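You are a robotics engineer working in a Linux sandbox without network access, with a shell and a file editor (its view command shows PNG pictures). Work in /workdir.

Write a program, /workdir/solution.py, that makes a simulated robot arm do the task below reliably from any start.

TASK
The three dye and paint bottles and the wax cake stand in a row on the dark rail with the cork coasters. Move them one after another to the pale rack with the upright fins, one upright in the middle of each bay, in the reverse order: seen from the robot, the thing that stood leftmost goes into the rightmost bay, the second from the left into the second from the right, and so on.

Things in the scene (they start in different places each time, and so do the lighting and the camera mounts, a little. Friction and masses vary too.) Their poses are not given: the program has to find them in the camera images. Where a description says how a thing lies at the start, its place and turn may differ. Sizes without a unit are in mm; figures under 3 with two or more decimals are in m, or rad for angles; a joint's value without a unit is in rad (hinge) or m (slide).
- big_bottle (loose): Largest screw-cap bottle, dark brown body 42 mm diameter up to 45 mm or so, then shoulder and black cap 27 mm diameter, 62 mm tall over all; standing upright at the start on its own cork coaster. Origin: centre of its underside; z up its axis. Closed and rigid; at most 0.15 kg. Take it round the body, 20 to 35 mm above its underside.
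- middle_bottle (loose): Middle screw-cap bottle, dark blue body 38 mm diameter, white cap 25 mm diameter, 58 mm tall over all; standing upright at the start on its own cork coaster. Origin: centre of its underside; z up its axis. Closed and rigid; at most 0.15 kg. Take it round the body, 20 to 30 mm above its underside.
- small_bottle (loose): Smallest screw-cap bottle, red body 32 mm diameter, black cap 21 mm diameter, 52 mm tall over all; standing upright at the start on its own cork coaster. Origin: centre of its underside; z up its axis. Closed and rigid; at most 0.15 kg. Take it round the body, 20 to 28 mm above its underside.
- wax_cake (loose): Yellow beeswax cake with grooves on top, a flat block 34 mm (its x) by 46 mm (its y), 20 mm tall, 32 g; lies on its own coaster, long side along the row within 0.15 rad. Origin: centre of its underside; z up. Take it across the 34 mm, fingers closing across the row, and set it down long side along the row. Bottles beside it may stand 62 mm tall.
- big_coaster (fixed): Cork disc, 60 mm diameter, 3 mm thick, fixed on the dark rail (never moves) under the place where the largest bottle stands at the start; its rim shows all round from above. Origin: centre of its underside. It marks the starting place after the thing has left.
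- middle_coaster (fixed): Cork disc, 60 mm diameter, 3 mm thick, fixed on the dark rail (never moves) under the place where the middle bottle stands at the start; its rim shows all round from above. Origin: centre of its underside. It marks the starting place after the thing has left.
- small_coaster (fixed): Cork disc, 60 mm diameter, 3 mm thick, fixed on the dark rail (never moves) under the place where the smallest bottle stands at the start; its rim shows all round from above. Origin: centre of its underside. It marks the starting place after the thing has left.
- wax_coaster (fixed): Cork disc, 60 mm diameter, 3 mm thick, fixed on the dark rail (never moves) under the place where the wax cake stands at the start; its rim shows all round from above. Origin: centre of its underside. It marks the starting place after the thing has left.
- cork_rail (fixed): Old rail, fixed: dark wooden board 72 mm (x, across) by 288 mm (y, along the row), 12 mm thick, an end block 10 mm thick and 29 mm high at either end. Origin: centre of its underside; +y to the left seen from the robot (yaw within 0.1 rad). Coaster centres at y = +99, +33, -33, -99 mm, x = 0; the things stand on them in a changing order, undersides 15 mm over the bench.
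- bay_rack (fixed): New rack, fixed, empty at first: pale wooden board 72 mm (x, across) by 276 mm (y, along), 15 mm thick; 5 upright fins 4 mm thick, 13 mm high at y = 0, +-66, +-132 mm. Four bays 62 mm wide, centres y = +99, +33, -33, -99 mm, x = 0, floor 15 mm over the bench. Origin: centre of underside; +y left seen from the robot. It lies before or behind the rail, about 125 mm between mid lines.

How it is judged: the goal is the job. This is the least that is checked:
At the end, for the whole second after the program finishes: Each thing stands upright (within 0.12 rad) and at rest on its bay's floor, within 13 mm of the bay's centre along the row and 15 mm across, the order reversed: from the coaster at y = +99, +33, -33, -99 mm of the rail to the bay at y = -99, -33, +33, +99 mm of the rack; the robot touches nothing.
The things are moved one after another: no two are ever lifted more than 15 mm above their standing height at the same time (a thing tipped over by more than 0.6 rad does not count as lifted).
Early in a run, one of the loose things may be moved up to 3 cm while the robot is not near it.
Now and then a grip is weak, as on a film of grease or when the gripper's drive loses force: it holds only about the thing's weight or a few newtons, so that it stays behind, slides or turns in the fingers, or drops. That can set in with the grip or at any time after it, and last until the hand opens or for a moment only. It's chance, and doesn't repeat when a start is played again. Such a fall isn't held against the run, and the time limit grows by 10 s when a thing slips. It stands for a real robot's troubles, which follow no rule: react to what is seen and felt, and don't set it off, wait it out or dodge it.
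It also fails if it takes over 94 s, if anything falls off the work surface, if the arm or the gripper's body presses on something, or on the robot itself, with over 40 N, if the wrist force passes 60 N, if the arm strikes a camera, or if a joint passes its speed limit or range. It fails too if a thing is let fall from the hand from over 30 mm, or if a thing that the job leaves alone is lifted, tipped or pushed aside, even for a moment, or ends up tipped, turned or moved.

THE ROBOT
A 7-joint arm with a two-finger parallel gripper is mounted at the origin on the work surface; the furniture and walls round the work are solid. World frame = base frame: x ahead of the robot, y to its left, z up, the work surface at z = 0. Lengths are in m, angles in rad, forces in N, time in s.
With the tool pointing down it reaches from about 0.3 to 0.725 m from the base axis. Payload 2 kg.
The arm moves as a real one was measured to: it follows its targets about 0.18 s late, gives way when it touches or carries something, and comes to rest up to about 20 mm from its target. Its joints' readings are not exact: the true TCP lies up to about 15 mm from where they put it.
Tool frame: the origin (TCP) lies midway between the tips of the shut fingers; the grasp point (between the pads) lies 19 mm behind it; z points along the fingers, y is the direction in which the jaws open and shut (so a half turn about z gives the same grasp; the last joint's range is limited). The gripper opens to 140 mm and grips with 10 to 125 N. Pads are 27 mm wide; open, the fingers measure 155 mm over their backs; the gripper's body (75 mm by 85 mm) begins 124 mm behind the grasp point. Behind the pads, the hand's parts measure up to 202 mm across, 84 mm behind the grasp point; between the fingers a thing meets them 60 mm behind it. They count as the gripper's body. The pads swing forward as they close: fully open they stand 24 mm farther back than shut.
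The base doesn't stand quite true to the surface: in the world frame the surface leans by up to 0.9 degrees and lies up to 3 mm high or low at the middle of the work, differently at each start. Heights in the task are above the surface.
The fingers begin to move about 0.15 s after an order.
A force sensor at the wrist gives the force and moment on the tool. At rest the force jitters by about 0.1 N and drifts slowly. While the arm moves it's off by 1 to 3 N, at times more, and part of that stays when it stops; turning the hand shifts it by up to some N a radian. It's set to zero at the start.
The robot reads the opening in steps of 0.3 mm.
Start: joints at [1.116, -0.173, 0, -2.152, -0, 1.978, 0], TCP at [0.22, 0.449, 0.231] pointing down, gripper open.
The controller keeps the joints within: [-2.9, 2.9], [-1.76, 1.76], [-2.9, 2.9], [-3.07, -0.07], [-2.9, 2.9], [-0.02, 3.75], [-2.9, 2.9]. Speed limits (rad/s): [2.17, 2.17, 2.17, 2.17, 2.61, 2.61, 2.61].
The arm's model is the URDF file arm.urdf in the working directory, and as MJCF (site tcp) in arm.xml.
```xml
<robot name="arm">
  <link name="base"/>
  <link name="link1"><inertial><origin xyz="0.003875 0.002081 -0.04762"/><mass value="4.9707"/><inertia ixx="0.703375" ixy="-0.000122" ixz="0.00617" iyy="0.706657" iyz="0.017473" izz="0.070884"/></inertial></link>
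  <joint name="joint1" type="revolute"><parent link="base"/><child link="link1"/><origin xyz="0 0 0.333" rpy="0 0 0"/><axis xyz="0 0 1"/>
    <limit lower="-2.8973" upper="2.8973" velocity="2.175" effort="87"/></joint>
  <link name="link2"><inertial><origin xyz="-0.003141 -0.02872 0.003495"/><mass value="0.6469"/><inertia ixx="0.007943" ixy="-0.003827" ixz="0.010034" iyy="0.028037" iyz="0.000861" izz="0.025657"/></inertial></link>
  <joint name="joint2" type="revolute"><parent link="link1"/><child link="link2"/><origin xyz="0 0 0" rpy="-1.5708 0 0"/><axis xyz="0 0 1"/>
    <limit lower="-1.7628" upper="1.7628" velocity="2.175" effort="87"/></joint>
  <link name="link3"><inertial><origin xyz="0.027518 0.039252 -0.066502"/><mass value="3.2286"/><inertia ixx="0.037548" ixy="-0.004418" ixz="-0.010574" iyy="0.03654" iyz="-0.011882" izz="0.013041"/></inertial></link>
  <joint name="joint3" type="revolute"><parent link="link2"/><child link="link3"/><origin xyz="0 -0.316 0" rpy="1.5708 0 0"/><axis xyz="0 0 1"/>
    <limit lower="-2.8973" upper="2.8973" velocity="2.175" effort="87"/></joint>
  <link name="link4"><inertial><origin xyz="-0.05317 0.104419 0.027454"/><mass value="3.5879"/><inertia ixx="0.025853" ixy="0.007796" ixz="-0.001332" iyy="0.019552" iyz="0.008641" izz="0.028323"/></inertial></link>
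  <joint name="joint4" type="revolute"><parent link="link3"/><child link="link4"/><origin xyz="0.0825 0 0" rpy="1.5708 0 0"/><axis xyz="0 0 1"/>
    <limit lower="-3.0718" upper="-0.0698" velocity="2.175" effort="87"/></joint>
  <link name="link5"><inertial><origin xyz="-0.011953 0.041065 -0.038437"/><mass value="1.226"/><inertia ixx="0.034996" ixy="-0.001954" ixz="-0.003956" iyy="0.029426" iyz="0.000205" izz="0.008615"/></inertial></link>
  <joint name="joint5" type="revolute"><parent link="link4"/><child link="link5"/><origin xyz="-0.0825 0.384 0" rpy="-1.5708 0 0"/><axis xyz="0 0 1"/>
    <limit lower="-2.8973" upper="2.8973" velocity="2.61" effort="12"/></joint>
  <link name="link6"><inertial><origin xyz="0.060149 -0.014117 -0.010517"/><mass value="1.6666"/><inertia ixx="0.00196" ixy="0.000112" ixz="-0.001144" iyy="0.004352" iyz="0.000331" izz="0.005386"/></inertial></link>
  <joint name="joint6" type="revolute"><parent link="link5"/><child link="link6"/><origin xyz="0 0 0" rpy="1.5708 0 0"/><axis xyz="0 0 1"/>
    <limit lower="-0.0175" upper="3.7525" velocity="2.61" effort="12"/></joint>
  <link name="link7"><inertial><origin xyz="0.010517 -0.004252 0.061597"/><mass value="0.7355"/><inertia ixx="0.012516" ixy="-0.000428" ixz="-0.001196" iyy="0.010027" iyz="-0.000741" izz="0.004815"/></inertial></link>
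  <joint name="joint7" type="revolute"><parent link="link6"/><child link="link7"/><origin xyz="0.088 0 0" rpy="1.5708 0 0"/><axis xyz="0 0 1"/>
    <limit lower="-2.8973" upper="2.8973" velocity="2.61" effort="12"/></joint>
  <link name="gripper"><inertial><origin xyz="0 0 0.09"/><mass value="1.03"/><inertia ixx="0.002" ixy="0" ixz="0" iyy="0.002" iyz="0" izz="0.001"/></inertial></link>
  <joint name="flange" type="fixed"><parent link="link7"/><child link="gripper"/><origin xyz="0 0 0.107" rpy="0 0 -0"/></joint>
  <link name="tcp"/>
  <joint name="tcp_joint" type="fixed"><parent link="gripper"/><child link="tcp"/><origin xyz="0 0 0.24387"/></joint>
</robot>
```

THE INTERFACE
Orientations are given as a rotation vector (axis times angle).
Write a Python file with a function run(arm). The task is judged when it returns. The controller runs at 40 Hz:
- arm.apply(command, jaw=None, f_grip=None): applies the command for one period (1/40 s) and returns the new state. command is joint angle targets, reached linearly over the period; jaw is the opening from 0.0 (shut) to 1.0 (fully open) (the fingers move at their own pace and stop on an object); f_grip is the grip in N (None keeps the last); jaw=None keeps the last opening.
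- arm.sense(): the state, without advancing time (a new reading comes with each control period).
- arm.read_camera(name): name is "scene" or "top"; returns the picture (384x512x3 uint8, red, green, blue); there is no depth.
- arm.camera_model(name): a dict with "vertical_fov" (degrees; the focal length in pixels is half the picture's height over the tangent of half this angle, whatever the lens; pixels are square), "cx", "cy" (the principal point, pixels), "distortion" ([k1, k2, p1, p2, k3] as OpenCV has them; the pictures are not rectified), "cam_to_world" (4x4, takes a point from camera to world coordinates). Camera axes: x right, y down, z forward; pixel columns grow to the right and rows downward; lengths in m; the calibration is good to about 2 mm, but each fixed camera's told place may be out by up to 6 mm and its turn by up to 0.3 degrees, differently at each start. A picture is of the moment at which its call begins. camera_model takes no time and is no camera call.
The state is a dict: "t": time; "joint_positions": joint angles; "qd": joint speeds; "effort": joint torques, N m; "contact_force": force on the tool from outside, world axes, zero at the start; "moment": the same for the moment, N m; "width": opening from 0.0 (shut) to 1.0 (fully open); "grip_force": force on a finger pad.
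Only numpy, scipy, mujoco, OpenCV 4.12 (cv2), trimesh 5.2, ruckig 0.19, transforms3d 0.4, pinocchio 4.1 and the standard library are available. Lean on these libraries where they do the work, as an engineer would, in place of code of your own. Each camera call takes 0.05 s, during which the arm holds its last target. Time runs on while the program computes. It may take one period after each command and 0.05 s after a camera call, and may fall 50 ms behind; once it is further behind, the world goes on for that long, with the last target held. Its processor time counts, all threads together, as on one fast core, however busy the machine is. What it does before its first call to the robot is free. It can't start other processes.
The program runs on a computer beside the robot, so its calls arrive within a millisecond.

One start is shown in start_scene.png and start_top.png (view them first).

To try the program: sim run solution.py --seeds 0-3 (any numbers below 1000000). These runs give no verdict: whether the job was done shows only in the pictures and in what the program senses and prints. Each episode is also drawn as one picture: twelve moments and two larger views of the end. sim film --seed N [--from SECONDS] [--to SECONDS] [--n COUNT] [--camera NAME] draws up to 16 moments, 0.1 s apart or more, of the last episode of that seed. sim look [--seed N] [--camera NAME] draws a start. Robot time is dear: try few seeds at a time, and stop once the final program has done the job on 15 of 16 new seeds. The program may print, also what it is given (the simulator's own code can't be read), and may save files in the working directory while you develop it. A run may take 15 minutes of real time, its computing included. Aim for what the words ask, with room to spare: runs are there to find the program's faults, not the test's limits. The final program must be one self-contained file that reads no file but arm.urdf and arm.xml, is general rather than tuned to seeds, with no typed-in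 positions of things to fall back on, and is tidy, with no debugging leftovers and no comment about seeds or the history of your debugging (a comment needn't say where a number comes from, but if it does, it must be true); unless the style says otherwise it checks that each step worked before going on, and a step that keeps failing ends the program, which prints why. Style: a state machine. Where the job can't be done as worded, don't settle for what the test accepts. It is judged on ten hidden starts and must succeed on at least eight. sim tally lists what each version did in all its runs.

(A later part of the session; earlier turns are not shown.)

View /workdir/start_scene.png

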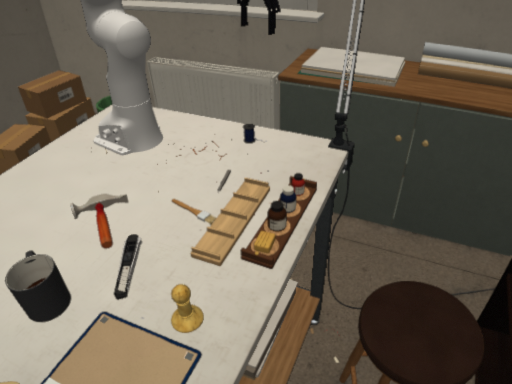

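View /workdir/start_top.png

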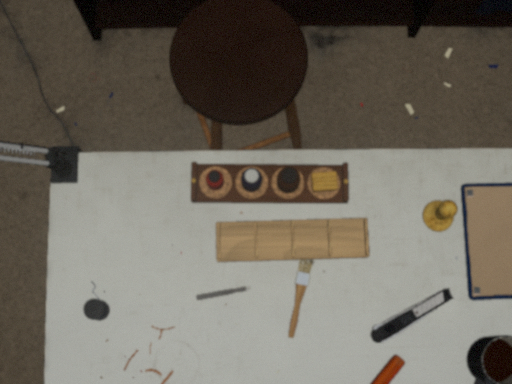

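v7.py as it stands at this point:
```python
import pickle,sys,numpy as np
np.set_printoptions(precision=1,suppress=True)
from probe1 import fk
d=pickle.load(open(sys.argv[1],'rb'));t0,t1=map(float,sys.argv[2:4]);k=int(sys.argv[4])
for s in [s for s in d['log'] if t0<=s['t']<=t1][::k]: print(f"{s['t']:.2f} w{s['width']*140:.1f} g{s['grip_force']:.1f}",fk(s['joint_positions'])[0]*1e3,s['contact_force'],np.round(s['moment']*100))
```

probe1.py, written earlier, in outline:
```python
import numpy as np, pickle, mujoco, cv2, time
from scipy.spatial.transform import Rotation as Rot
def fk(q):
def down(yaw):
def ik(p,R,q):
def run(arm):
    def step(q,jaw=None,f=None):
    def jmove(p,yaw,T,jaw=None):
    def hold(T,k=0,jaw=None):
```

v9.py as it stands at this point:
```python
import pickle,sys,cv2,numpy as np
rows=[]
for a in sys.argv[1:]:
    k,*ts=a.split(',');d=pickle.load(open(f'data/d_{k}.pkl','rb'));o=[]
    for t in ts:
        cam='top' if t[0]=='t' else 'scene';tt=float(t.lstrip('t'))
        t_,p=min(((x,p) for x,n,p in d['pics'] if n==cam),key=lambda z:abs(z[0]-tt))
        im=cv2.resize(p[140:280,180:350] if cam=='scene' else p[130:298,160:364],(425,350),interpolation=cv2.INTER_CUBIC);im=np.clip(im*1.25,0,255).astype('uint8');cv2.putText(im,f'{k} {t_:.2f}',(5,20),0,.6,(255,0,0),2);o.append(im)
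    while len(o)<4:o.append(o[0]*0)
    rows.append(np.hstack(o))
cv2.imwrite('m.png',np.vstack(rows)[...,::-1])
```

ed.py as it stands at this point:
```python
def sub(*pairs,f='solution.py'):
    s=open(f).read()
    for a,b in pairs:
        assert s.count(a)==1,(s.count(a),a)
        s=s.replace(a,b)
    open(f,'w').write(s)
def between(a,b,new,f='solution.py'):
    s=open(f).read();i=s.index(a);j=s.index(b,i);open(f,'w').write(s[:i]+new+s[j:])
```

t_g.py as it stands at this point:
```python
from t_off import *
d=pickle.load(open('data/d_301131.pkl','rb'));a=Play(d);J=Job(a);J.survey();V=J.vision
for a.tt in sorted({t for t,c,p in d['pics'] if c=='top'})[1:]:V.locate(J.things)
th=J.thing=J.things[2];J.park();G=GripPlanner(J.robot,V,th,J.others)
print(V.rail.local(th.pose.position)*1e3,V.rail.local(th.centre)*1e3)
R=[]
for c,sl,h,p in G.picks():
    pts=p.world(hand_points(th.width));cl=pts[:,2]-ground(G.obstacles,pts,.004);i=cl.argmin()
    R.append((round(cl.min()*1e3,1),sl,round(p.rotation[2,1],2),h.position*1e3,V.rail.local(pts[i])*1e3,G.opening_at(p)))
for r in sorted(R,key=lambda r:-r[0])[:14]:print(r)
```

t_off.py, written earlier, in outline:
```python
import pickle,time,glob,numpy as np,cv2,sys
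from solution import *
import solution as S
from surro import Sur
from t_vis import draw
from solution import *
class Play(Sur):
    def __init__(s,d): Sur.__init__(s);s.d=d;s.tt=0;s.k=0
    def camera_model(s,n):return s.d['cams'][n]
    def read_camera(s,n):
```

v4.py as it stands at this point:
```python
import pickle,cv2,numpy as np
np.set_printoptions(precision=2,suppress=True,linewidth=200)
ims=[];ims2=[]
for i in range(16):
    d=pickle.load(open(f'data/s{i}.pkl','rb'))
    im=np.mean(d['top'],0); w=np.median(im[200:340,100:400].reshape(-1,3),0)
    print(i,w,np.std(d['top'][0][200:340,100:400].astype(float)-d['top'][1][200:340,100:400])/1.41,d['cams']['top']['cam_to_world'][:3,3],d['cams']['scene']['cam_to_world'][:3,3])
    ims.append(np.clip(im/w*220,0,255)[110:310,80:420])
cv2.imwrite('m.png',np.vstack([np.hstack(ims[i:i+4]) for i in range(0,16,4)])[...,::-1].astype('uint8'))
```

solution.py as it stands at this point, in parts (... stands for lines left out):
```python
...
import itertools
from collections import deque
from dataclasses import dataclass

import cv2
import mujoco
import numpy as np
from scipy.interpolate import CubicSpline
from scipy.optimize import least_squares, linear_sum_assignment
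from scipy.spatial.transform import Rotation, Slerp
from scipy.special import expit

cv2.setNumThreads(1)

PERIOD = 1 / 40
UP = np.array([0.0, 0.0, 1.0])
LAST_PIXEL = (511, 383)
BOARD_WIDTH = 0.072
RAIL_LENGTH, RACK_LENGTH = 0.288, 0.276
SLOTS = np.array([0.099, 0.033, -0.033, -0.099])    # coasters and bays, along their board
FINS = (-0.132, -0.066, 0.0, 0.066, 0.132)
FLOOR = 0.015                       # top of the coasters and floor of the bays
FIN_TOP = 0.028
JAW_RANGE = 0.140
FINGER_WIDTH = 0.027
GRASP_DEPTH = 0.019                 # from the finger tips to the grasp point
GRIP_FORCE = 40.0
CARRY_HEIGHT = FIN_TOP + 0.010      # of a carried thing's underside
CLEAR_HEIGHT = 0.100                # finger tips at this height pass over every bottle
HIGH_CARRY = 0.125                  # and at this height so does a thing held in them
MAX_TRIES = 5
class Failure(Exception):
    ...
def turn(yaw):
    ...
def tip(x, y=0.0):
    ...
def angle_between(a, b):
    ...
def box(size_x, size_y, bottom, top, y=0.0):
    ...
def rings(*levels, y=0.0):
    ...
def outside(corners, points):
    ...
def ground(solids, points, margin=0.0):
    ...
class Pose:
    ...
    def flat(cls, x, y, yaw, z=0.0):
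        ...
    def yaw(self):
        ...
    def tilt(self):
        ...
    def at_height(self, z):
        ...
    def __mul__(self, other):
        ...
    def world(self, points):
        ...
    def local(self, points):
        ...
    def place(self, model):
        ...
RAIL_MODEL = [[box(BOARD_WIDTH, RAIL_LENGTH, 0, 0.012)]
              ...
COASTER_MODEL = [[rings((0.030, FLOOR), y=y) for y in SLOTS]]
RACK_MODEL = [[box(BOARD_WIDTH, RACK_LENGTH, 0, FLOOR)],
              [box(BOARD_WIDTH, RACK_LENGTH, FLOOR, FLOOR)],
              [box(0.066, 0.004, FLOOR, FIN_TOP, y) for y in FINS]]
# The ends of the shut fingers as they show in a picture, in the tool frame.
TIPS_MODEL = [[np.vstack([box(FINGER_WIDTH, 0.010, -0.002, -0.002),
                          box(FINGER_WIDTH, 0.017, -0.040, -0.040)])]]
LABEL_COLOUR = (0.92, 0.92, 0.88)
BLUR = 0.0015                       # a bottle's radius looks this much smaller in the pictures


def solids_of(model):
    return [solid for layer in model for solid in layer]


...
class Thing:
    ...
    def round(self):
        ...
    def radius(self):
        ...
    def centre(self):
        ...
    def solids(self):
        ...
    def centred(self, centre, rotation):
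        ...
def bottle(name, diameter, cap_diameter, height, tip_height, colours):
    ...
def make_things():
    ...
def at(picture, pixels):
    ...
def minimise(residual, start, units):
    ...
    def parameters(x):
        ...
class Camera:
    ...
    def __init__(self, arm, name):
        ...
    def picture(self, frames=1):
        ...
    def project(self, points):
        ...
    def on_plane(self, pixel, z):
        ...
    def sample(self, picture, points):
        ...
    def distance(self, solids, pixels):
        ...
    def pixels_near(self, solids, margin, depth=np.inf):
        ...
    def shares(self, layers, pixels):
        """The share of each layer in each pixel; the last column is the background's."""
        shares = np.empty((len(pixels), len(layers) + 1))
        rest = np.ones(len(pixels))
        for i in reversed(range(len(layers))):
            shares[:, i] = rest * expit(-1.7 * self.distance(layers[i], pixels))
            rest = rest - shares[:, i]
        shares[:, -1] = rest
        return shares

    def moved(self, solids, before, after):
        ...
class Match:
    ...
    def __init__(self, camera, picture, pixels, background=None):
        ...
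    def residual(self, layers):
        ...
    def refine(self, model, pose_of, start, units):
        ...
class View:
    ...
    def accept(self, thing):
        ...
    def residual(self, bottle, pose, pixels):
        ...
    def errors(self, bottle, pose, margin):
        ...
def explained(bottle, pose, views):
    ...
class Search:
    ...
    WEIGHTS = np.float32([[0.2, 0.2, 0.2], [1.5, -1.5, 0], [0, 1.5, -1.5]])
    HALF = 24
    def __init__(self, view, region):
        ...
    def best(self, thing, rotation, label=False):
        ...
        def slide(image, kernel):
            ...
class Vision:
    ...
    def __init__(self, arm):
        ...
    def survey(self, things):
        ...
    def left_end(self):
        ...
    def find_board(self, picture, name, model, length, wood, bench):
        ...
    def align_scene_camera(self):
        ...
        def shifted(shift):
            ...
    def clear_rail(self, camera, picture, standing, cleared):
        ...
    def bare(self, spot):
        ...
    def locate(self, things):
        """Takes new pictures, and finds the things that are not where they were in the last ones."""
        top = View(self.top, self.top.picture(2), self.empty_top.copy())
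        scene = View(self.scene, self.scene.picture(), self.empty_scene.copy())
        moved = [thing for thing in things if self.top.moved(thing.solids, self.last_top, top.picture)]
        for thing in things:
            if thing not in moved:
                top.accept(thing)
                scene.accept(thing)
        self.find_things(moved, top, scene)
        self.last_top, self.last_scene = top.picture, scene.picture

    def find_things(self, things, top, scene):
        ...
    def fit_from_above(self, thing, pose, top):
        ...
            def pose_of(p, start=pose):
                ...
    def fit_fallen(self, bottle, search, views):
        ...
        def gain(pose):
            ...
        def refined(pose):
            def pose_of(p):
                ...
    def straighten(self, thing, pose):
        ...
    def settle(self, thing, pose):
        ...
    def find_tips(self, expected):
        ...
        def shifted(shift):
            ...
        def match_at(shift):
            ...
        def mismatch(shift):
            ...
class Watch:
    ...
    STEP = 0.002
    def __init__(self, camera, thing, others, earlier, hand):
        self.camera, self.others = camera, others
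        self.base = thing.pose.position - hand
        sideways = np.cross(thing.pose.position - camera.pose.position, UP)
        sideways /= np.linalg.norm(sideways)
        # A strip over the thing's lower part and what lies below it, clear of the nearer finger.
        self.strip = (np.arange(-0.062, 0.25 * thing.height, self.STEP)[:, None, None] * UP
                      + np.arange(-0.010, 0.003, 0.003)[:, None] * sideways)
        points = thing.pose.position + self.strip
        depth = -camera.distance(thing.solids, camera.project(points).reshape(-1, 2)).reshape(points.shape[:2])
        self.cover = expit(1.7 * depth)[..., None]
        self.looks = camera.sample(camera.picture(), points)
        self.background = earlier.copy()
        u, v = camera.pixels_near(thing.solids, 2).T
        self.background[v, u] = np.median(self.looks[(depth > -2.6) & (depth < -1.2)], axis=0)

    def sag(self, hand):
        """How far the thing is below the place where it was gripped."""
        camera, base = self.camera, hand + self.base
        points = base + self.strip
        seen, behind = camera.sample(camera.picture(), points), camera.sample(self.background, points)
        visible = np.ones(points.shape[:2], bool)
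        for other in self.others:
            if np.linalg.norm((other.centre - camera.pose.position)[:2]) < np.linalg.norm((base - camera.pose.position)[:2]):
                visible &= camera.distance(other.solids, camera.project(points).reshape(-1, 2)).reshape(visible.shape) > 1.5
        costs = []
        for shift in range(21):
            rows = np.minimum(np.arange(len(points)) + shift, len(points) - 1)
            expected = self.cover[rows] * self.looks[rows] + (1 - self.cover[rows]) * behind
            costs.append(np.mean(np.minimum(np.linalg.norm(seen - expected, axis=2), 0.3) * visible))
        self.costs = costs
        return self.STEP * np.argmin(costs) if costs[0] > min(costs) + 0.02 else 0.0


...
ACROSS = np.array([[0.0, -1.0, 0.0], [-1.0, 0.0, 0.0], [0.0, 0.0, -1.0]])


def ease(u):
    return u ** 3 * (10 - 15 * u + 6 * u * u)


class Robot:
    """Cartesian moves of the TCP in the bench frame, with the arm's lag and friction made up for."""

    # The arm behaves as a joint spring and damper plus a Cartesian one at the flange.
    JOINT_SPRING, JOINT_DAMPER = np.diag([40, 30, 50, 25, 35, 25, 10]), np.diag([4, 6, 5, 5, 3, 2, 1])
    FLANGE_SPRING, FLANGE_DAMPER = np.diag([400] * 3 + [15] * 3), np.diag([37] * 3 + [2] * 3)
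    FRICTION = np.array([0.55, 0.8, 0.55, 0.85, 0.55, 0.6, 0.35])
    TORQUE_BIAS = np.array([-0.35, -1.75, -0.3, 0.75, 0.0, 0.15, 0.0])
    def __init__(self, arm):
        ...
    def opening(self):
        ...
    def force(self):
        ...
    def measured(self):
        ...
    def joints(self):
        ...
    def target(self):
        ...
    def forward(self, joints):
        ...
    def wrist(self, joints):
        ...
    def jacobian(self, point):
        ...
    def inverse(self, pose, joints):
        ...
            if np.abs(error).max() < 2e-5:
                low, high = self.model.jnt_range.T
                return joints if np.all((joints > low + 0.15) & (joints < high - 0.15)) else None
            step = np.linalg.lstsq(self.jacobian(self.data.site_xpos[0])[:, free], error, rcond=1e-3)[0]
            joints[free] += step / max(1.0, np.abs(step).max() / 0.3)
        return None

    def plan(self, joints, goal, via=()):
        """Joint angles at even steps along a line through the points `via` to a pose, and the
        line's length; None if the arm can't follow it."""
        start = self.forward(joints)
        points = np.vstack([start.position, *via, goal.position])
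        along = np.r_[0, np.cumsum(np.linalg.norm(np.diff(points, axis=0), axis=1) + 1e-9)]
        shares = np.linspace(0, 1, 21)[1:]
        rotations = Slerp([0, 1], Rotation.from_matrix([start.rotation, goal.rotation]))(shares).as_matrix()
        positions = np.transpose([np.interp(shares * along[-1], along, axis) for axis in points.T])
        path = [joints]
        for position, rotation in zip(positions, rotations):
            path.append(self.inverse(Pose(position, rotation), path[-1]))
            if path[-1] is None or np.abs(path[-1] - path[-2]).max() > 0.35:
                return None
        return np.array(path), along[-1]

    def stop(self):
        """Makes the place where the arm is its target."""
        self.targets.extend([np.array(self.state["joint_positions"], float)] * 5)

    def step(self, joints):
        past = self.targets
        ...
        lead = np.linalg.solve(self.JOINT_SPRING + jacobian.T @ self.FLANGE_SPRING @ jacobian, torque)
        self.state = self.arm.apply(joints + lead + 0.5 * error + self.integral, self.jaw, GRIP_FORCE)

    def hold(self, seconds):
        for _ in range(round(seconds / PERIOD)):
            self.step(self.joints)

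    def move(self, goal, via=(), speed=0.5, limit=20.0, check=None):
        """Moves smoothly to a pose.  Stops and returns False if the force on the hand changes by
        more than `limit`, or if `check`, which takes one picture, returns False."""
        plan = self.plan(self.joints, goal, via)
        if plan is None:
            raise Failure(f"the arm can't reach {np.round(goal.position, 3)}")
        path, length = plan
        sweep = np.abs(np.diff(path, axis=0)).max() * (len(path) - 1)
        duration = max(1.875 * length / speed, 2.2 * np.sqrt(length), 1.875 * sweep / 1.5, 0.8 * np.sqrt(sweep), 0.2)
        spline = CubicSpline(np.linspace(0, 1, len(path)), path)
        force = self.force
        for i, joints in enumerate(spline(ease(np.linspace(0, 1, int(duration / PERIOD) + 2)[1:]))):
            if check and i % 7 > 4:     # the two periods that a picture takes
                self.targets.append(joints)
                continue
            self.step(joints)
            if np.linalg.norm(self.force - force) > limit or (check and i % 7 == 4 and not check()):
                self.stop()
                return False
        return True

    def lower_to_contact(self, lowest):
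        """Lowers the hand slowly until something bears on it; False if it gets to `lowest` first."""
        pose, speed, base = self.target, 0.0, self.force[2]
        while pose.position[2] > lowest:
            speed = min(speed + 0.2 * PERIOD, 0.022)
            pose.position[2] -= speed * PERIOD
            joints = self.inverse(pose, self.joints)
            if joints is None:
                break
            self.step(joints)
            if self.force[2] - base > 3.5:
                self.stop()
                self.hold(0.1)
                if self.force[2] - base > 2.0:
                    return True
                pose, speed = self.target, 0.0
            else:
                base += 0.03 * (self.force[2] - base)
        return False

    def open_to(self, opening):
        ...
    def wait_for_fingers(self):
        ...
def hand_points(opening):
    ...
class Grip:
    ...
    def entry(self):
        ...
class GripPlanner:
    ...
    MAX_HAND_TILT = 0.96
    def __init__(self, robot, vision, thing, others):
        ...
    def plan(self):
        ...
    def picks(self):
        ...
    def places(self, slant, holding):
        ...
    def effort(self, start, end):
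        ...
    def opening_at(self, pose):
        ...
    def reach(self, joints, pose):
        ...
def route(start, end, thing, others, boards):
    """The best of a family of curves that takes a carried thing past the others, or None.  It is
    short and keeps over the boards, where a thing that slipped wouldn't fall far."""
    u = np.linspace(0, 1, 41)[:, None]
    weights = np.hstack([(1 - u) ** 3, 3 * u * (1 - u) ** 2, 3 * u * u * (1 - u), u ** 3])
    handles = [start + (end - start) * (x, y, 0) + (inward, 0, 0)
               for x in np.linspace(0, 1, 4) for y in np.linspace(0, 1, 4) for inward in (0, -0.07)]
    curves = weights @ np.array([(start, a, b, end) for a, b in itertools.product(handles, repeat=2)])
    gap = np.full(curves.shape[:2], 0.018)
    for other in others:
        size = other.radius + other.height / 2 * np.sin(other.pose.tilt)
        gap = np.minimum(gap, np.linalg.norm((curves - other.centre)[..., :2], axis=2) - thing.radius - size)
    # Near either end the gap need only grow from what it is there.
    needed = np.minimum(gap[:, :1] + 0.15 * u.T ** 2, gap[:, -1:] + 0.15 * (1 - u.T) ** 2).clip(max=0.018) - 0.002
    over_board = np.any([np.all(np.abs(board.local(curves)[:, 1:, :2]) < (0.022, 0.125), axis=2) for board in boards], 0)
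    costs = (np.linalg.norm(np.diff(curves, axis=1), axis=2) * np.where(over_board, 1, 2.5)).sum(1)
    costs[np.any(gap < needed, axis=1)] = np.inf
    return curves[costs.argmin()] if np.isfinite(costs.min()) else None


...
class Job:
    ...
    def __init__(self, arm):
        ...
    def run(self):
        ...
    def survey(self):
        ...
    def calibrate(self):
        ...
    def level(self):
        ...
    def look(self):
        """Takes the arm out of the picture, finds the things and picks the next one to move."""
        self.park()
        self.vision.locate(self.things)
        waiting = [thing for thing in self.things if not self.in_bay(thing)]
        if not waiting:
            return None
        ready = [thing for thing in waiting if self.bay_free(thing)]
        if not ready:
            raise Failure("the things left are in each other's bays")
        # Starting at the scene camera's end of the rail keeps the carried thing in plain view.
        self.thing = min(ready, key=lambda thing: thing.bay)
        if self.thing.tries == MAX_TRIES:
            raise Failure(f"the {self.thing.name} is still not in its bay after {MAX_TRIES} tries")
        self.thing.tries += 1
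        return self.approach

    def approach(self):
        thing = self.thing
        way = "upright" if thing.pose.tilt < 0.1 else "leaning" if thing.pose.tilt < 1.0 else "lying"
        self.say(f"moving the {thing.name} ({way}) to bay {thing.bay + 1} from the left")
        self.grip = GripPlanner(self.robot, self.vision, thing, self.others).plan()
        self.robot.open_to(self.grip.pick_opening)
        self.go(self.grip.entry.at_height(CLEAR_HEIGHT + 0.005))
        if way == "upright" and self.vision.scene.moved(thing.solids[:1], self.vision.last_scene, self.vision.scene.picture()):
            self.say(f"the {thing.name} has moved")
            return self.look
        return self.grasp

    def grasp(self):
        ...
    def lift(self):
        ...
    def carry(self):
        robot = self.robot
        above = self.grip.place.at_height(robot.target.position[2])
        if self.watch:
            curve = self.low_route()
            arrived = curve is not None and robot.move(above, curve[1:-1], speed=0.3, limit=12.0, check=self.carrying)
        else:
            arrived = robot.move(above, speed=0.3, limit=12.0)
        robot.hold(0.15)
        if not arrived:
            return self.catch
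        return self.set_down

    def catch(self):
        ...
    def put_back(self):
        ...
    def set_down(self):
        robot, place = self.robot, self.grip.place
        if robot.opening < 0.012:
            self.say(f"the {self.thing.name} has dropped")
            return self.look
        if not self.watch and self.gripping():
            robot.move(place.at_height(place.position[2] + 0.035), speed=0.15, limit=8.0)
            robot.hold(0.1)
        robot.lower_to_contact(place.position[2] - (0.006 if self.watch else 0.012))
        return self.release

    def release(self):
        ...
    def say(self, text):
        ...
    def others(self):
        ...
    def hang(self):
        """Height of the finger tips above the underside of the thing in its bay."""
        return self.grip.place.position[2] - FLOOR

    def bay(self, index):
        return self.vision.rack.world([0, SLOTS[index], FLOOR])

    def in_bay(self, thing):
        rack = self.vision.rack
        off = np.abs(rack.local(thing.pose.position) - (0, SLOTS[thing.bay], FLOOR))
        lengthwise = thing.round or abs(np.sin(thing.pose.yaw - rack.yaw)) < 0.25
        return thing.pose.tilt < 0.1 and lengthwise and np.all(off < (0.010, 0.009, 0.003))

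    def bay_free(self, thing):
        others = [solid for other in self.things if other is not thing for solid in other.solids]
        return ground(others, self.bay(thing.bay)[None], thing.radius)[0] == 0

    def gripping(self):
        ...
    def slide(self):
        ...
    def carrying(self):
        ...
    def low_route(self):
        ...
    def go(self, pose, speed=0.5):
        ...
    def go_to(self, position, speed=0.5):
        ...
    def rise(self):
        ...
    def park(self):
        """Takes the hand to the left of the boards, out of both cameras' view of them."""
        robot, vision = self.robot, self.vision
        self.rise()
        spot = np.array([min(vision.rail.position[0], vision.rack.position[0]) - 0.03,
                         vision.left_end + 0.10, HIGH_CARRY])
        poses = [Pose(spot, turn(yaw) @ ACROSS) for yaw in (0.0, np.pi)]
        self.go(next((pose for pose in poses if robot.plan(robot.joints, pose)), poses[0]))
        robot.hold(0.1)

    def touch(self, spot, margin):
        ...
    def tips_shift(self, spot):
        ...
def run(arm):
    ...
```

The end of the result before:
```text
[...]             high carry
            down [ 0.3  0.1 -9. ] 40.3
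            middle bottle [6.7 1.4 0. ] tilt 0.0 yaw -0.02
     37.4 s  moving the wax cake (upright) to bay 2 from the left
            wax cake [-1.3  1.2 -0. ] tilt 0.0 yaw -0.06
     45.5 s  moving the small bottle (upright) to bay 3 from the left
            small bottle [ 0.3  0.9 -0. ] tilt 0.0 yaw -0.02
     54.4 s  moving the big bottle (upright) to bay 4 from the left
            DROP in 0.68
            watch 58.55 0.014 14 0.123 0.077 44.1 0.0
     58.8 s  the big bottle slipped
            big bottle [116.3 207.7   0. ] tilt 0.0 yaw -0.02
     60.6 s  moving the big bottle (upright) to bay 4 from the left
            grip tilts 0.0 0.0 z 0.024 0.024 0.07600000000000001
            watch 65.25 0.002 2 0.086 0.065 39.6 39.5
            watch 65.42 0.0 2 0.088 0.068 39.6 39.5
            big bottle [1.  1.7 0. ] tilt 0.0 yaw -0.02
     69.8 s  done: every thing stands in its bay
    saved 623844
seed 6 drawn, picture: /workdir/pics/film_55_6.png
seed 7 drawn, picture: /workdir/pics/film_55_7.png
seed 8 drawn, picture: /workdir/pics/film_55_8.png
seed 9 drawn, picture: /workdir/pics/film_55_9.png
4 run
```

```bash
cd /workdir; python v7.py data/d_813092.pkl 54.6 56.6 2; python - <<'E'
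import pickle,numpy as np
from probe1 import fk
np.set_printoptions(precision=2,suppress=True)
d=pickle.load(open('data/d_301131.pkl','rb'))
for s in [s for s in d['log'] if s['t']>46][::30]:print(round(s['t'],1),s['joint_positions'],fk(s['joint_positions'])[0])
E
python v9.py 813092,t51.7,55.3,55.6,55.9; sim film --seed 8 --from 47 --to 64 --n 16
```

View /workdir/m.png

```text
54.62 w39.2 g39.7 [ 451.  -149.7   38. ] [-0.2 -1.6 -3.3] [4. 2. 5.]
54.67 w39.2 g39.7 [ 450.9 -149.6   43.3] [-1.1 -1.9 -1.7] [2. 5. 6.]
54.72 w39.2 g39.7 [ 450.8 -149.6   48.7] [-0.3 -1.9 -0.6] [3. 6. 6.]
54.77 w39.2 g39.7 [ 450.7 -149.5   52.4] [-0.7 -1.5  0.6] [3. 5. 4.]
54.82 w39.2 g39.7 [ 450.8 -149.6   53.9] [-0.3 -2.  -0.2] [4. 3. 7.]
54.92 w39.2 g39.7 [ 450.9 -149.5   54. ] [-0.6 -1.9 -1.5] [3. 5. 5.]
54.97 w39.2 g39.7 [ 450.9 -149.4   54. ] [-0.5 -2.1 -1.6] [3. 6. 5.]
55.02 w39.2 g39.7 [ 450.9 -149.4   54. ] [-0.5 -1.7 -1.4] [4. 4. 7.]
55.12 w39.2 g39.7 [ 451.2 -150.1   54.3] [-0.4 -1.1 -1.6] [11.  8.  6.]
55.17 w39.2 g39.7 [ 451.8 -151.6   54.6] [-0.9  0.1 -1.9] [28. 10.  5.]
55.27 w39.2 g39.7 [ 454.2 -160.8   55.6] [-0.6  0.6 -1.3] [32. 11.  5.]
55.32 w39.2 g39.7 [ 456.  -168.6   56.1] [-0.3 -1.3 -1. ] [6. 2. 6.]
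55.37 w39.2 g39.7 [ 457.9 -178.2   56.4] [-1.   0.2 -1.2] [32.  8.  4.]
55.47 w39.2 g39.7 [ 462.3 -204.3   57. ] [ 0.  -1.7 -1.2] [1. 2. 6.]
55.52 w39.2 g39.7 [ 463.9 -218.7   56.9] [-0.7  0.8 -2. ] [36.  1.  4.]
55.62 w39.2 g39.7 [ 467.7 -247.8   55.8] [ -8.  -10.5   3.3] [-125.  104.    6.]
55.67 w39.2 g39.7 [ 479.2 -254.7   52.6] [-5.  -6.9  0.1] [-68.  77.   4.]
55.72 w39.2 g39.7 [ 494.7 -258.6   48.3] [11.4 -3.6  0.2] [ -39. -152.   10.]
55.77 w39.2 g39.7 [ 500.4 -260.4   43.9] [ 6.7 -3.5 -2.7] [ -33. -103.    7.]
55.87 w39.2 g39.7 [ 485.6 -255.7   39.2] [ 0.7 -0.9 -2.8] [-1. -8.  5.]
55.92 w39.2 g39.7 [ 474.7 -252.2   40.5] [-0.6 -1.3 -2.5] [ 1. 15.  5.]
55.97 w39.2 g39.7 [ 465.7 -249.3   44.2] [-2.4 -0.4 -2.7] [11. 41.  2.]
56.02 w39.2 g39.8 [ 460.6 -247.5   49.9] [-2.6 -0.2 -1.7] [ 7. 38.  4.]
56.07 w39.2 g39.7 [ 458.7 -246.6   56.3] [-2.3  0.  -0.6] [14. 26.  6.]
56.12 w39.2 g39.7 [ 459.2 -246.4   62.2] [-2.1 -0.7 -0.4] [13. 30.  5.]
56.22 w39.2 g39.7 [ 463.4 -247.5   67.8] [-0.1 -1.5  0.2] [1. 5. 7.]
56.27 w39.2 g39.7 [ 464.4 -247.7   67.4] [-0.  -1.6  0. ] [4. 3. 4.]
56.32 w39.2 g39.7 [ 464.6 -247.7   65.6] [ 0.1 -1.5 -0. ] [7. 5. 6.]
56.42 w39.2 g39.7 [ 463.6 -251.5   59.9] [-0.6 -0.  -1.6] [25. 10.  5.]
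56.47 w39.2 g39.7 [ 464.7 -256.3   57.2] [-9.2 -3.2 -2.3] [-22. 121.   3.]
56.57 w39.2 g39.7 [ 485.  -267.    55.8] [-2.  -0.7 -1.4] [17. 31.  4.]
46.0 [ 0.39 -0.25  0.   -2.51 -0.    2.26  1.96] [0.41 0.17 0.13]
47.7 [ 0.36 -0.25 -0.   -2.5   0.01  2.26  1.88] [0.41 0.16 0.13]
48.5 [ 0.14 -0.16 -0.   -2.41  0.08  2.18  1.25] [0.44 0.08 0.12]
49.2 [-0.12  0.11 -0.   -2.08  0.04  1.97  0.42] [ 0.48 -0.05  0.12]
50.0 [-0.24  0.36 -0.   -1.76 -0.07  1.79 -0.12] [ 0.51 -0.15  0.11]
50.7 [-0.26  0.42 -0.   -1.68 -0.1   1.76 -0.24] [ 0.52 -0.17  0.11]
51.5 [-0.26  0.45 -0.   -1.7  -0.1   1.81 -0.24] [ 0.52 -0.17  0.08]
52.2 [-0.27  0.5  -0.   -1.79 -0.1   1.95 -0.23] [ 0.51 -0.17  0.02]
53.0 [-0.27  0.5  -0.   -1.8  -0.11  1.97 -0.22] [ 0.51 -0.17  0.02]
53.7 [-0.27  0.37 -0.   -1.71 -0.1   1.75 -0.24] [ 0.51 -0.17  0.12]
54.5 [-0.27  0.35 -0.   -1.73 -0.09  1.76 -0.3 ] [ 0.51 -0.17  0.13]
55.2 [-0.41  0.24 -0.   -1.88  0.12  1.96 -0.94] [ 0.52 -0.19  0.13]
56.0 [-0.64  0.44 -0.   -1.67  0.49  1.78 -1.96] [ 0.55 -0.22  0.13]
56.7 [-0.72  0.75 -0.   -1.26  0.58  1.46 -2.34] [ 0.56 -0.23  0.13]
57.5 [-0.72  0.78 -0.   -1.23  0.59  1.44 -2.36] [ 0.56 -0.23  0.13]
58.2 [-0.72  0.84 -0.   -1.25  0.59  1.52 -2.41] [ 0.56 -0.23  0.07]
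59.0 [-0.71  0.87 -0.   -1.26  0.59  1.55 -2.42] [ 0.56 -0.23  0.05]
59.7 [-0.71  0.89 -0.   -1.26  0.59  1.57 -2.44] [ 0.56 -0.23  0.04]
60.5 [-0.71  0.9  -0.   -1.26  0.59  1.57 -2.44] [ 0.56 -0.23  0.03]
61.2 [-0.72  0.76 -0.   -1.22  0.59  1.43 -2.36] [ 0.57 -0.23  0.14]
62.0 [-0.69  0.68 -0.   -1.36  0.58  1.51 -2.37] [ 0.56 -0.21  0.13]
62.7 [-0.55  0.31 -0.   -1.87  0.53  1.81 -2.33] [ 0.53 -0.13  0.13]
63.5 [-0.21 -0.09  0.   -2.36  0.41  2.15 -2.02] [ 0.47 -0.    0.13]
64.2 [ 0.18 -0.26  0.   -2.53  0.15  2.29 -1.48] [0.43 0.11 0.13]
65.0 [ 0.38 -0.25  0.   -2.51  0.01  2.27 -1.2 ] [0.41 0.16 0.13]
65.9 [ 0.37 -0.25  0.   -2.51  0.    2.26 -1.2 ] [0.41 0.16 0.13]
66.7 [ 0.05 -0.23  0.   -2.55  0.    2.31 -1.58] [0.43 0.02 0.11]
67.4 [ 0.05 -0.05  0.   -2.61  0.    2.55 -1.58] [0.43 0.02 0.03]
68.2 [ 0.05 -0.07  0.   -2.61  0.    2.54 -1.58] [0.43 0.02 0.03]
69.2 [-0.06 -0.11  0.   -2.59  0.    2.49 -1.68] [ 0.44 -0.03  0.05]
70.3 [-0.49  0.3  -0.   -2.03  0.    2.33 -2.05] [ 0.52 -0.28  0.05]
71.2 [-0.51  0.44 -0.   -1.82  0.    2.26 -2.05] [ 0.56 -0.31  0.05]
71.9 [-0.51  0.46 -0.   -1.84  0.    2.29 -2.05] [ 0.56 -0.31  0.04]
72.7 [-0.51  0.47 -0.   -1.84 -0.    2.3  -2.05] [ 0.56 -0.31  0.03]
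73.4 [-0.51  0.36 -0.   -1.78 -0.    2.14 -2.05] [ 0.56 -0.31  0.11]
74.2 [-0.49  0.34 -0.   -1.82 -0.    2.16 -1.96] [ 0.56 -0.3   0.11]
74.9 [-0.42  0.21 -0.   -2.01 -0.    2.21 -1.48] [ 0.54 -0.24  0.11]
75.7 [-0.26  0.01 -0.   -2.25 -0.    2.26 -0.62] [ 0.5  -0.13  0.12]
76.4 [-0.02 -0.16 -0.   -2.44 -0.    2.28  0.43] [ 0.46 -0.01  0.12]
77.2 [ 0.22 -0.24 -0.   -2.51 -0.    2.28  1.35] [0.43 0.1  0.13]
77.9 [ 0.36 -0.24 -0.   -2.51 -0.    2.27  1.86] [0.41 0.16 0.13]
78.7 [ 0.39 -0.24 -0.   -2.5  -0.    2.26  1.96] [0.41 0.17 0.13]
picture: /workdir/pics/part_0_8.png
```

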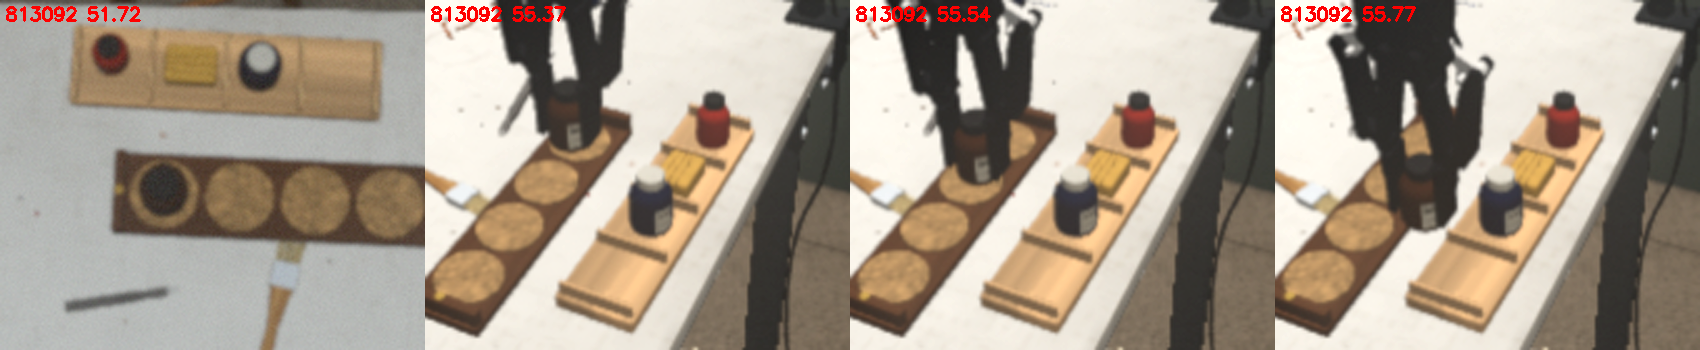

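```bash
cd /workdir; python - <<'E'
from ed import *
between("    def plan(self, joints, goal","    def stop(self):",'''    def plan(self, joints, goal, handles=()):
        """Rows of joint angles and TCP position along a Bezier curve to a pose, straight if it has
        no `handles`; None if the arm can't follow it."""
        start, shares = self.forward(joints), np.linspace(0, 1, 17)
        positions = bezier([start.position, *handles, goal.position], shares)
        rotations = Slerp([0, 1], Rotation.from_matrix([start.rotation, goal.rotation]))(shares).as_matrix()
        path = [joints]
        for position, rotation in zip(positions[1:], rotations[1:]):
            path.append(self.inverse(Pose(position, rotation), path[-1]))
            if path[-1] is None or np.abs(path[-1] - path[-2]).max() > 0.4:
                return None
        return np.array(path), positions

''')
between("    def move(self, goal","    def lower_to_contact(",'''    def move(self, goal, handles=(), speed=0.5, limit=20.0, check=None):
        """Moves smoothly to a pose.  Stops and returns False if the force on the hand changes by
        more than `limit`, or if `check`, which takes one picture, returns False."""
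        plan = self.plan(self.joints, goal, handles)
        if plan is None:
            raise Failure(f"the arm can't reach {np.round(goal.position, 3)}")
        joints, position = (CubicSpline(np.linspace(0, 1, len(rows)), rows) for rows in plan)
        duration = max(time_needed(position, speed, 1.2), time_needed(joints, 1.7, 7.0), 0.2)
        steps, force = int(duration / PERIOD) + 1, self.force
        for i in range(steps):
            target = joints(ease((i + 1) / steps))
            if check and i % 7 > 4:     # the two periods that a picture takes
                self.targets.append(target)
                continue
            self.step(target)
            if np.linalg.norm(self.force - force) > limit:
                self.stop()
                return False
            if check and i % 7 == 4 and not check():
                for braking in i + 1 + np.cumsum(np.linspace(1, 0, 9)):
                    self.step(joints(ease(min(braking / steps, 1.0))))
                return False
        return True

''')
sub(('''class Robot:
''','''def bezier(points, shares):
    """Points along the Bezier curve, or curves, with these control points."""
    degree, u = np.shape(points)[-2] - 1, shares[:, None]
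    k = np.arange(degree + 1)
    return (comb(degree, k) * u ** k * (1 - u) ** (degree - k)) @ np.asarray(points)


def time_needed(path, speed, acceleration):
    """The least time in which an eased move along path(0..1) keeps to the limits."""
    points = path(ease(np.linspace(0, 1, 41)))
    peak_speed, peak_acceleration = (np.linalg.norm(np.diff(points, n, axis=0), axis=1).max() * 40 ** n for n in (1, 2))
    return max(peak_speed / speed, np.sqrt(peak_acceleration / acceleration))


class Robot:
'''),
("from scipy.special import expit","from scipy.special import comb, expit"),
("""    u = np.linspace(0, 1, 41)[:, None]
    weights = np.hstack([(1 - u) ** 3, 3 * u * (1 - u) ** 2, 3 * u * u * (1 - u), u ** 3])
""","    u = np.linspace(0, 1, 41)\n"),
("    curves = weights @ np.array([(start, a, b, end) for a, b in itertools.product(handles, repeat=2)])\n",
 "    controls = np.array([(start, a, b, end) for a, b in itertools.product(handles, repeat=2)])\n    curves = bezier(controls, u)\n"),
("0.15 * u.T ** 2, gap[:, -1:] + 0.15 * (1 - u.T) ** 2","0.15 * u ** 2, gap[:, -1:] + 0.15 * (1 - u) ** 2"),
("    costs[np.any(gap < needed","    costs += 0.15 * np.linalg.norm(np.diff(controls, 2, axis=1), axis=2).max(1)\n    costs[np.any(gap < needed"),
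("return curves[costs.argmin()] if","return controls[costs.argmin(), 1:3] if"),
('''"""The best of a family of curves that takes a carried thing past the others, or None.  It is
    short and keeps over the boards, where a thing that slipped wouldn't fall far."""''','''"""The handles of a Bezier curve that takes a carried thing past the others, or None.  It is
    short and smooth, and keeps over the boards, where a thing that slipped wouldn't fall far."""'''),
("""            curve = self.low_route()
            arrived = curve is not None and robot.move(above, curve[1:-1], speed=0.3, limit=12.0, check=self.carrying)
""","""            handles = self.low_route()
            arrived = handles is not None and robot.move(above, handles, 0.3, limit=12.0, check=self.carrying)
"""),
("""        poses = [Pose(spot, turn(yaw) @ ACROSS) for yaw in (0.0, np.pi)]
""","""        poses = [Pose(spot, turn(yaw) @ ACROSS) for yaw in (0.0, np.pi)]
        if angle_between(robot.target.rotation, ACROSS) > 2.0:
            poses.reverse()
"""),
("(0.006 if self.watch else 0.012)","(0.006 if self.watch else 0.016)"),
('"""Rows of joint angles and TCP position along','"""Joint angles and TCP positions along'))
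E
python t_g.py | head -8
cat > t_m.py <<'E'
from t_off import *
for i in range(16):
    d=pickle.load(open(f'data/s{i}.pkl','rb'));d['pics']=[(0,c,p) for c in('top','scene') for p in d[c]];a=Play(d);J=Job(a);J.survey();V=J.vision;R=J.robot;J.park();s=''
    for th in sorted(J.things,key=lambda t:t.bay):
        J.thing=th;g=J.grip=GripPlanner(R,V,th,J.others).plan();J.go(g.pick.at_height(.044));R.hold(.2);h=J.low_route()
        if h is None:s+=' NONE';continue
        t=a.t;P=[];st=R.step
        def chk(): a.apply(a.u);a.apply(a.u);P.append(R.measured.position);return True
        c=bezier([R.target.position,*h,g.place.at_height(.044).position],np.linspace(0,1,300))
        R.move(g.place.at_height(.044),h,.3,check=chk);e=max(np.linalg.norm(c-p,axis=1).min() for p in P);s+=f' {a.t-t:.1f}s/{e*1e3:.0f}mm'
        th.pose=Pose(J.bay(th.bay),V.rack.rotation);J.park()
    print(i,s,[f'{np.abs(V.rail.local(t.pose.position))[2]:.3f}' for t in J.things][:0])
E
python t_m.py
```

```text
[ 121.4 -170.    15. ] [ 121.4 -170.    44. ]
(np.float64(24.0), 0.0, np.float64(0.0), array([ 0.,  0., 23.]), array([ 140.4, -156.5,   39. ]), 0.07200000000000001)
(np.float64(24.0), 0.0, np.float64(0.0), array([ 0.,  0., 23.]), array([ 136.3, -152.1,   39. ]), 0.07200000000000001)
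(np.float64(24.0), 0.0, np.float64(0.0), array([ 0.,  0., 23.]), array([  99.6, -178.2,   39. ]), 0.07200000000000001)
(np.float64(24.0), 0.0, np.float64(0.0), array([ 0.,  0., 23.]), array([ 102.4, -183.5,   39. ]), 0.07200000000000001)
(np.float64(24.0), 0.0, np.float64(0.0), array([ 0.,  0., 23.]), array([ 106.6, -188. ,   39. ]), 0.07200000000000001)
(np.float64(24.0), 0.0, np.float64(0.0), array([ 0.,  0., 23.]), array([ 143.3, -161.9,   39. ]), 0.07200000000000001)
(np.float64(20.0), 0.0, np.float64(0.0), array([ 0.,  0., 19.]), array([ 140.4, -156.5,   35. ]), 0.07200000000000001)
0  2.3s/1mm 1.2s/2mm 0.8s/2mm 1.1s/1mm []
1  2.3s/2mm 1.3s/2mm 0.8s/1mm 1.1s/2mm []
2  2.1s/2mm 1.2s/2mm 0.8s/2mm 1.2s/1mm []
3  1.6s/2mm 1.0s/2mm 1.1s/2mm 1.6s/2mm []
4  1.5s/2mm 0.8s/2mm 0.9s/2mm 1.7s/2mm []
5  2.6s/2mm 1.6s/2mm 0.9s/2mm 1.1s/2mm []
6  2.0s/2mm 1.2s/2mm 0.8s/2mm 1.1s/2mm []
7  1.8s/2mm 1.2s/2mm 0.9s/2mm 1.4s/2mm []
8  1.1s/2mm 1.1s/2mm 1.7s/1mm 2.7s/2mm []
9  1.1s/2mm 0.8s/1mm 1.2s/2mm 2.3s/2mm []
10  1.3s/2mm 0.8s/2mm 1.1s/1mm 1.8s/1mm []
11  2.0s/2mm 1.1s/2mm 0.7s/1mm 1.2s/2mm []
12  2.8s/2mm 1.3s/3mm 0.9s/2mm 1.1s/1mm []
13  1.9s/2mm 1.1s/2mm 0.8s/2mm 1.3s/2mm []
14  1.6s/2mm 0.8s/1mm 0.8s/2mm 1.3s/2mm []
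15  1.2s/2mm 0.8s/1mm 1.3s/3mm 1.9s/2mm []
```

```bash
cd /workdir; python - <<'E'
from ed import *
sub(("        self.costs = costs\n",""),
('''        if way == "upright" and self.vision.scene.moved(thing.solids[:1], self.vision.last_scene, self.vision.scene.picture()):
            self.say(f"the {thing.name} has moved")
''','''        scene = self.vision.scene
        if thing.tries == 1 and scene.moved(thing.solids[:1], self.vision.last_scene, scene.picture()):
            self.say(f"the {thing.name} has moved since the last look")
'''),
('''        self.vision.locate(self.things)
        waiting = [thing for thing in self.things if not self.in_bay(thing)]
        if not waiting:
            return None
''','''        for thing in self.vision.locate(self.things):
            across, along, _ = 1000 * self.off_bay(thing)
            self.say(f"the {thing.name} is now {across:+.0f} mm across and {along:+.0f} mm along from its bay's centre")
        waiting = [thing for thing in self.things if not self.in_bay(thing)]
        if not waiting:
            return None
'''),
('"""Takes new pictures, and finds the things that are not where they were in the last ones."""','"""Takes new pictures; finds and returns the things that have moved since the last ones."""'),
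("        self.last_top, self.last_scene = top.picture, scene.picture\n","        self.last_top, self.last_scene = top.picture, scene.picture\n        return moved\n"),
('''    def in_bay(self, thing):
        rack = self.vision.rack
        off = np.abs(rack.local(thing.pose.position) - (0, SLOTS[thing.bay], FLOOR))
        lengthwise = thing.round or abs(np.sin(thing.pose.yaw - rack.yaw)) < 0.25
        return thing.pose.tilt < 0.1 and lengthwise and np.all(off < (0.010, 0.009, 0.003))
''','''    def off_bay(self, thing):
        return self.vision.rack.local(thing.pose.position) - (0, SLOTS[thing.bay], FLOOR)

    def in_bay(self, thing):
        lengthwise = thing.round or abs(np.sin(thing.pose.yaw - self.vision.rack.yaw)) < 0.25
        return thing.pose.tilt < 0.1 and lengthwise and np.all(np.abs(self.off_bay(thing)) < (0.010, 0.009, 0.003))
'''),
('''        visible = np.ones(points.shape[:2], bool)
        for other in self.others:
            if np.linalg.norm((other.centre - camera.pose.position)[:2]) < np.linalg.norm((base - camera.pose.position)[:2]):
                visible &= camera.distance(other.solids, camera.project(points).reshape(-1, 2)).reshape(visible.shape) > 1.5
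''','''        visible = np.ones(points.shape[:2], bool)
        for other in self.others:
            if (other.centre - base)[:2] @ (camera.pose.position - base)[:2] > 0:
                visible &= self.clearance(other.solids, points) > 2
'''),
("        depth = -camera.distance(thing.solids, camera.project(points).reshape(-1, 2)).reshape(points.shape[:2])\n        self.cover = expit(1.7 * depth)[..., None]\n",
 "        beside = self.clearance(thing.solids, points)\n        self.cover = expit(-EDGE * beside)[..., None]\n"),
("(depth > -2.6) & (depth < -1.2)","(beside > 1.2) & (beside < 2.6)"),
("expit(-1.7 * self.distance","expit(-EDGE * self.distance"),
("BLUR = 0.0015 ","EDGE = 1.7                          # steepness of an edge in the pictures, per pixel\nBLUR = 0.0015 "),
('''    def sag(self, hand):''','''    def clearance(self, solids, points):
        """Distance in the picture from the solids to each point of the strip."""
        return self.camera.distance(solids, self.camera.project(points).reshape(-1, 2)).reshape(points.shape[:2])

    def sag(self, hand):'''),
("    over_board = np.any([np.all(np.abs(board.local(curves)[:, 1:, :2]) < (0.022, 0.125), axis=2) for board in boards], 0)\n",
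 "    on_boards = np.abs([board.local(curves)[:, 1:, :2] for board in boards])\n    over_board = np.all(on_boards < (0.022, 0.125), axis=3).any(axis=0)\n"),
)
E
awk 'length>120' solution.py; sim run solution.py --seeds 100-107
```

```text
seed 100: ran (9.63 s, 0.51 s of it while the program computed)
  peaks (forces smoothed over 0.04 s; joint_speed as a share of its limit): {'wrist_N': 5.85, 'joint_speed': 0.63}
  printed:
      8.3 s  gave up in state 'calibrate': the fingers didn't meet the surface they felt for
seed 101: ran (50.34 s, 0.24 s of it while the program computed)
  peaks (forces smoothed over 0.04 s; joint_speed as a share of its limit): {'wrist_N': 8.52, 'joint_speed': 0.59}
  printed:
     14.7 s  moving the big bottle (upright) to bay 1 from the left
     23.0 s  the big bottle is now -3 mm across and -1 mm along from its bay's centre
     23.0 s  moving the small bottle (upright) to bay 2 from the left
     31.1 s  the small bottle is now -2 mm across and -1 mm along from its bay's centre
     31.1 s  moving the middle bottle (upright) to bay 3 from the left
     39.5 s  the middle bottle is now -2 mm across and +1 mm along from its bay's centre
     39.5 s  moving the wax cake (upright) to bay 4 from the left
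     48.9 s  the wax cake is now -1 mm across and +2 mm along from its bay's centre
     48.9 s  done: every thing stands in its bay
seed 102: ran (50.18 s, 0.33 s of it while the program computed)
  peaks (forces smoothed over 0.04 s; joint_speed as a share of its limit): {'wrist_N': 8.37, 'joint_speed': 0.65}
  printed:
     14.5 s  moving the small bottle (upright) to bay 1 from the left
     23.4 s  the small bottle is now -1 mm across and +1 mm along from its bay's centre
     23.4 s  moving the wax cake (upright) to bay 2 from the left
     31.8 s  the wax cake is now -1 mm across and +1 mm along from its bay's centre
     31.8 s  moving the middle bottle (upright) to bay 3 from the left
     40.2 s  the middle bottle is now +0 mm across and +3 mm along from its bay's centre
     40.2 s  moving the big bottle (upright) to bay 4 from the left
     48.7 s  the big bottle is now +0 mm across and +3 mm along from its bay's centre
     48.7 s  done: every thing stands in its bay
seed 103: ran (50.63 s, 0.53 s of it while the program computed)
  peaks (forces smoothed over 0.04 s; joint_speed as a share of its limit): {'wrist_N': 8.64, 'joint_speed': 0.62}
  printed:
     14.6 s  moving the small bottle (upright) to bay 1 from the left
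     23.6 s  the small bottle is now -3 mm across and -3 mm along from its bay's centre
     23.6 s  moving the middle bottle (upright) to bay 2 from the left
     32.0 s  the middle bottle is now -3 mm across and -1 mm along from its bay's centre
     32.0 s  moving the wax cake (upright) to bay 3 from the left
     40.3 s  the wax cake is now -2 mm across and -2 mm along from its bay's centre
     40.3 s  moving the big bottle (upright) to bay 4 from the left
     49.2 s  the big bottle is now -1 mm across and +2 mm along from its bay's centre
     49.2 s  done: every thing stands in its bay
seed 104: ran (49.25 s, 0.47 s of it while the program computed)
  peaks (forces smoothed over 0.04 s; joint_speed as a share of its limit): {'wrist_N': 8.05, 'joint_speed': 0.65}
  printed:
     14.4 s  moving the wax cake (upright) to bay 1 from the left
     23.4 s  the wax cake is now -1 mm across and -0 mm along from its bay's centre
     23.4 s  moving the small bottle (upright) to bay 2 from the left
     31.4 s  the small bottle is now +1 mm across and +3 mm along from its bay's centre
     31.4 s  moving the big bottle (upright) to bay 3 from the left
     39.3 s  the big bottle is now +1 mm across and +2 mm along from its bay's centre
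     39.3 s  moving the middle bottle (upright) to bay 4 from the left
     47.8 s  the middle bottle is now +3 mm across and +3 mm along from its bay's centre
     47.8 s  done: every thing stands in its bay
seed 105: ran (52.09 s, 0.37 s of it while the program computed)
  peaks (forces smoothed over 0.04 s; joint_speed as a share of its limit): {'wrist_N': 6.91, 'joint_speed': 0.61}
  printed:
     15.0 s  moving the middle bottle (upright) to bay 1 from the left
     23.1 s  the middle bottle is now -0 mm across and +2 mm along from its bay's centre
     23.1 s  moving the small bottle (upright) to bay 2 from the left
     31.4 s  the small bottle is now -0 mm across and +1 mm along from its bay's centre
     31.4 s  moving the big bottle (upright) to bay 3 from the left
     40.2 s  the big bottle is now +0 mm across and +2 mm along from its bay's centre
     40.2 s  moving the wax cake (upright) to bay 4 from the left
     50.6 s  the wax cake is now -0 mm across and +4 mm along from its bay's centre
     50.6 s  done: every thing stands in its bay
seed 106: ran (49.58 s, 0.47 s of it while the program computed)
  peaks (forces smoothed over 0.04 s; joint_speed as a share of its limit): {'wrist_N': 8.24, 'joint_speed': 0.61}
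  printed:
     14.5 s  moving the small bottle (upright) to bay 1 from the left
     23.4 s  the small bottle is now -3 mm across and -2 mm along from its bay's centre
     23.4 s  moving the wax cake (upright) to bay 2 from the left
     31.5 s  the wax cake is now -2 mm across and -3 mm along from its bay's centre
     31.5 s  moving the big bottle (upright) to bay 3 from the left
     39.7 s  the big bottle is now -3 mm across and +2 mm along from its bay's centre
     39.7 s  moving the middle bottle (upright) to bay 4 from the left
     48.1 s  the middle bottle is now -1 mm across and +2 mm along from its bay's centre
     48.1 s  done: every thing stands in its bay
seed 107: ran (52.18 s, 0.62 s of it while the program computed)
  peaks (forces smoothed over 0.04 s; joint_speed as a share of its limit): {'wrist_N': 6.83, 'joint_speed': 0.6}
  printed:
     15.7 s  moving the big bottle (upright) to bay 1 from the left
     24.0 s  the big bottle is now -2 mm across and +2 mm along from its bay's centre
     24.0 s  moving the middle bottle (upright) to bay 2 from the left
     32.0 s  the middle bottle is now +1 mm across and +4 mm along from its bay's centre
     32.0 s  moving the wax cake (upright) to bay 3 from the left
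     40.9 s  the wax cake is now +1 mm across and +3 mm along from its bay's centre
     40.9 s  moving the small bottle (upright) to bay 4 from the left
     50.7 s  the small bottle is now +2 mm across and +4 mm along from its bay's centre
     50.7 s  done: every thing stands in its bay
seed 100 drawn, picture: /workdir/pics/film_63_100.png
seed 101 drawn, picture: /workdir/pics/film_63_101.png
seed 102 drawn, picture: /workdir/pics/film_63_102.png
seed 103 drawn, picture: /workdir/pics/film_63_103.png
seed 104 drawn, picture: /workdir/pics/film_63_104.png
seed 105 drawn, picture: /workdir/pics/film_63_105.png
seed 106 drawn, picture: /workdir/pics/film_63_106.png
seed 107 drawn, picture: /workdir/pics/film_63_107.png
8 run
```

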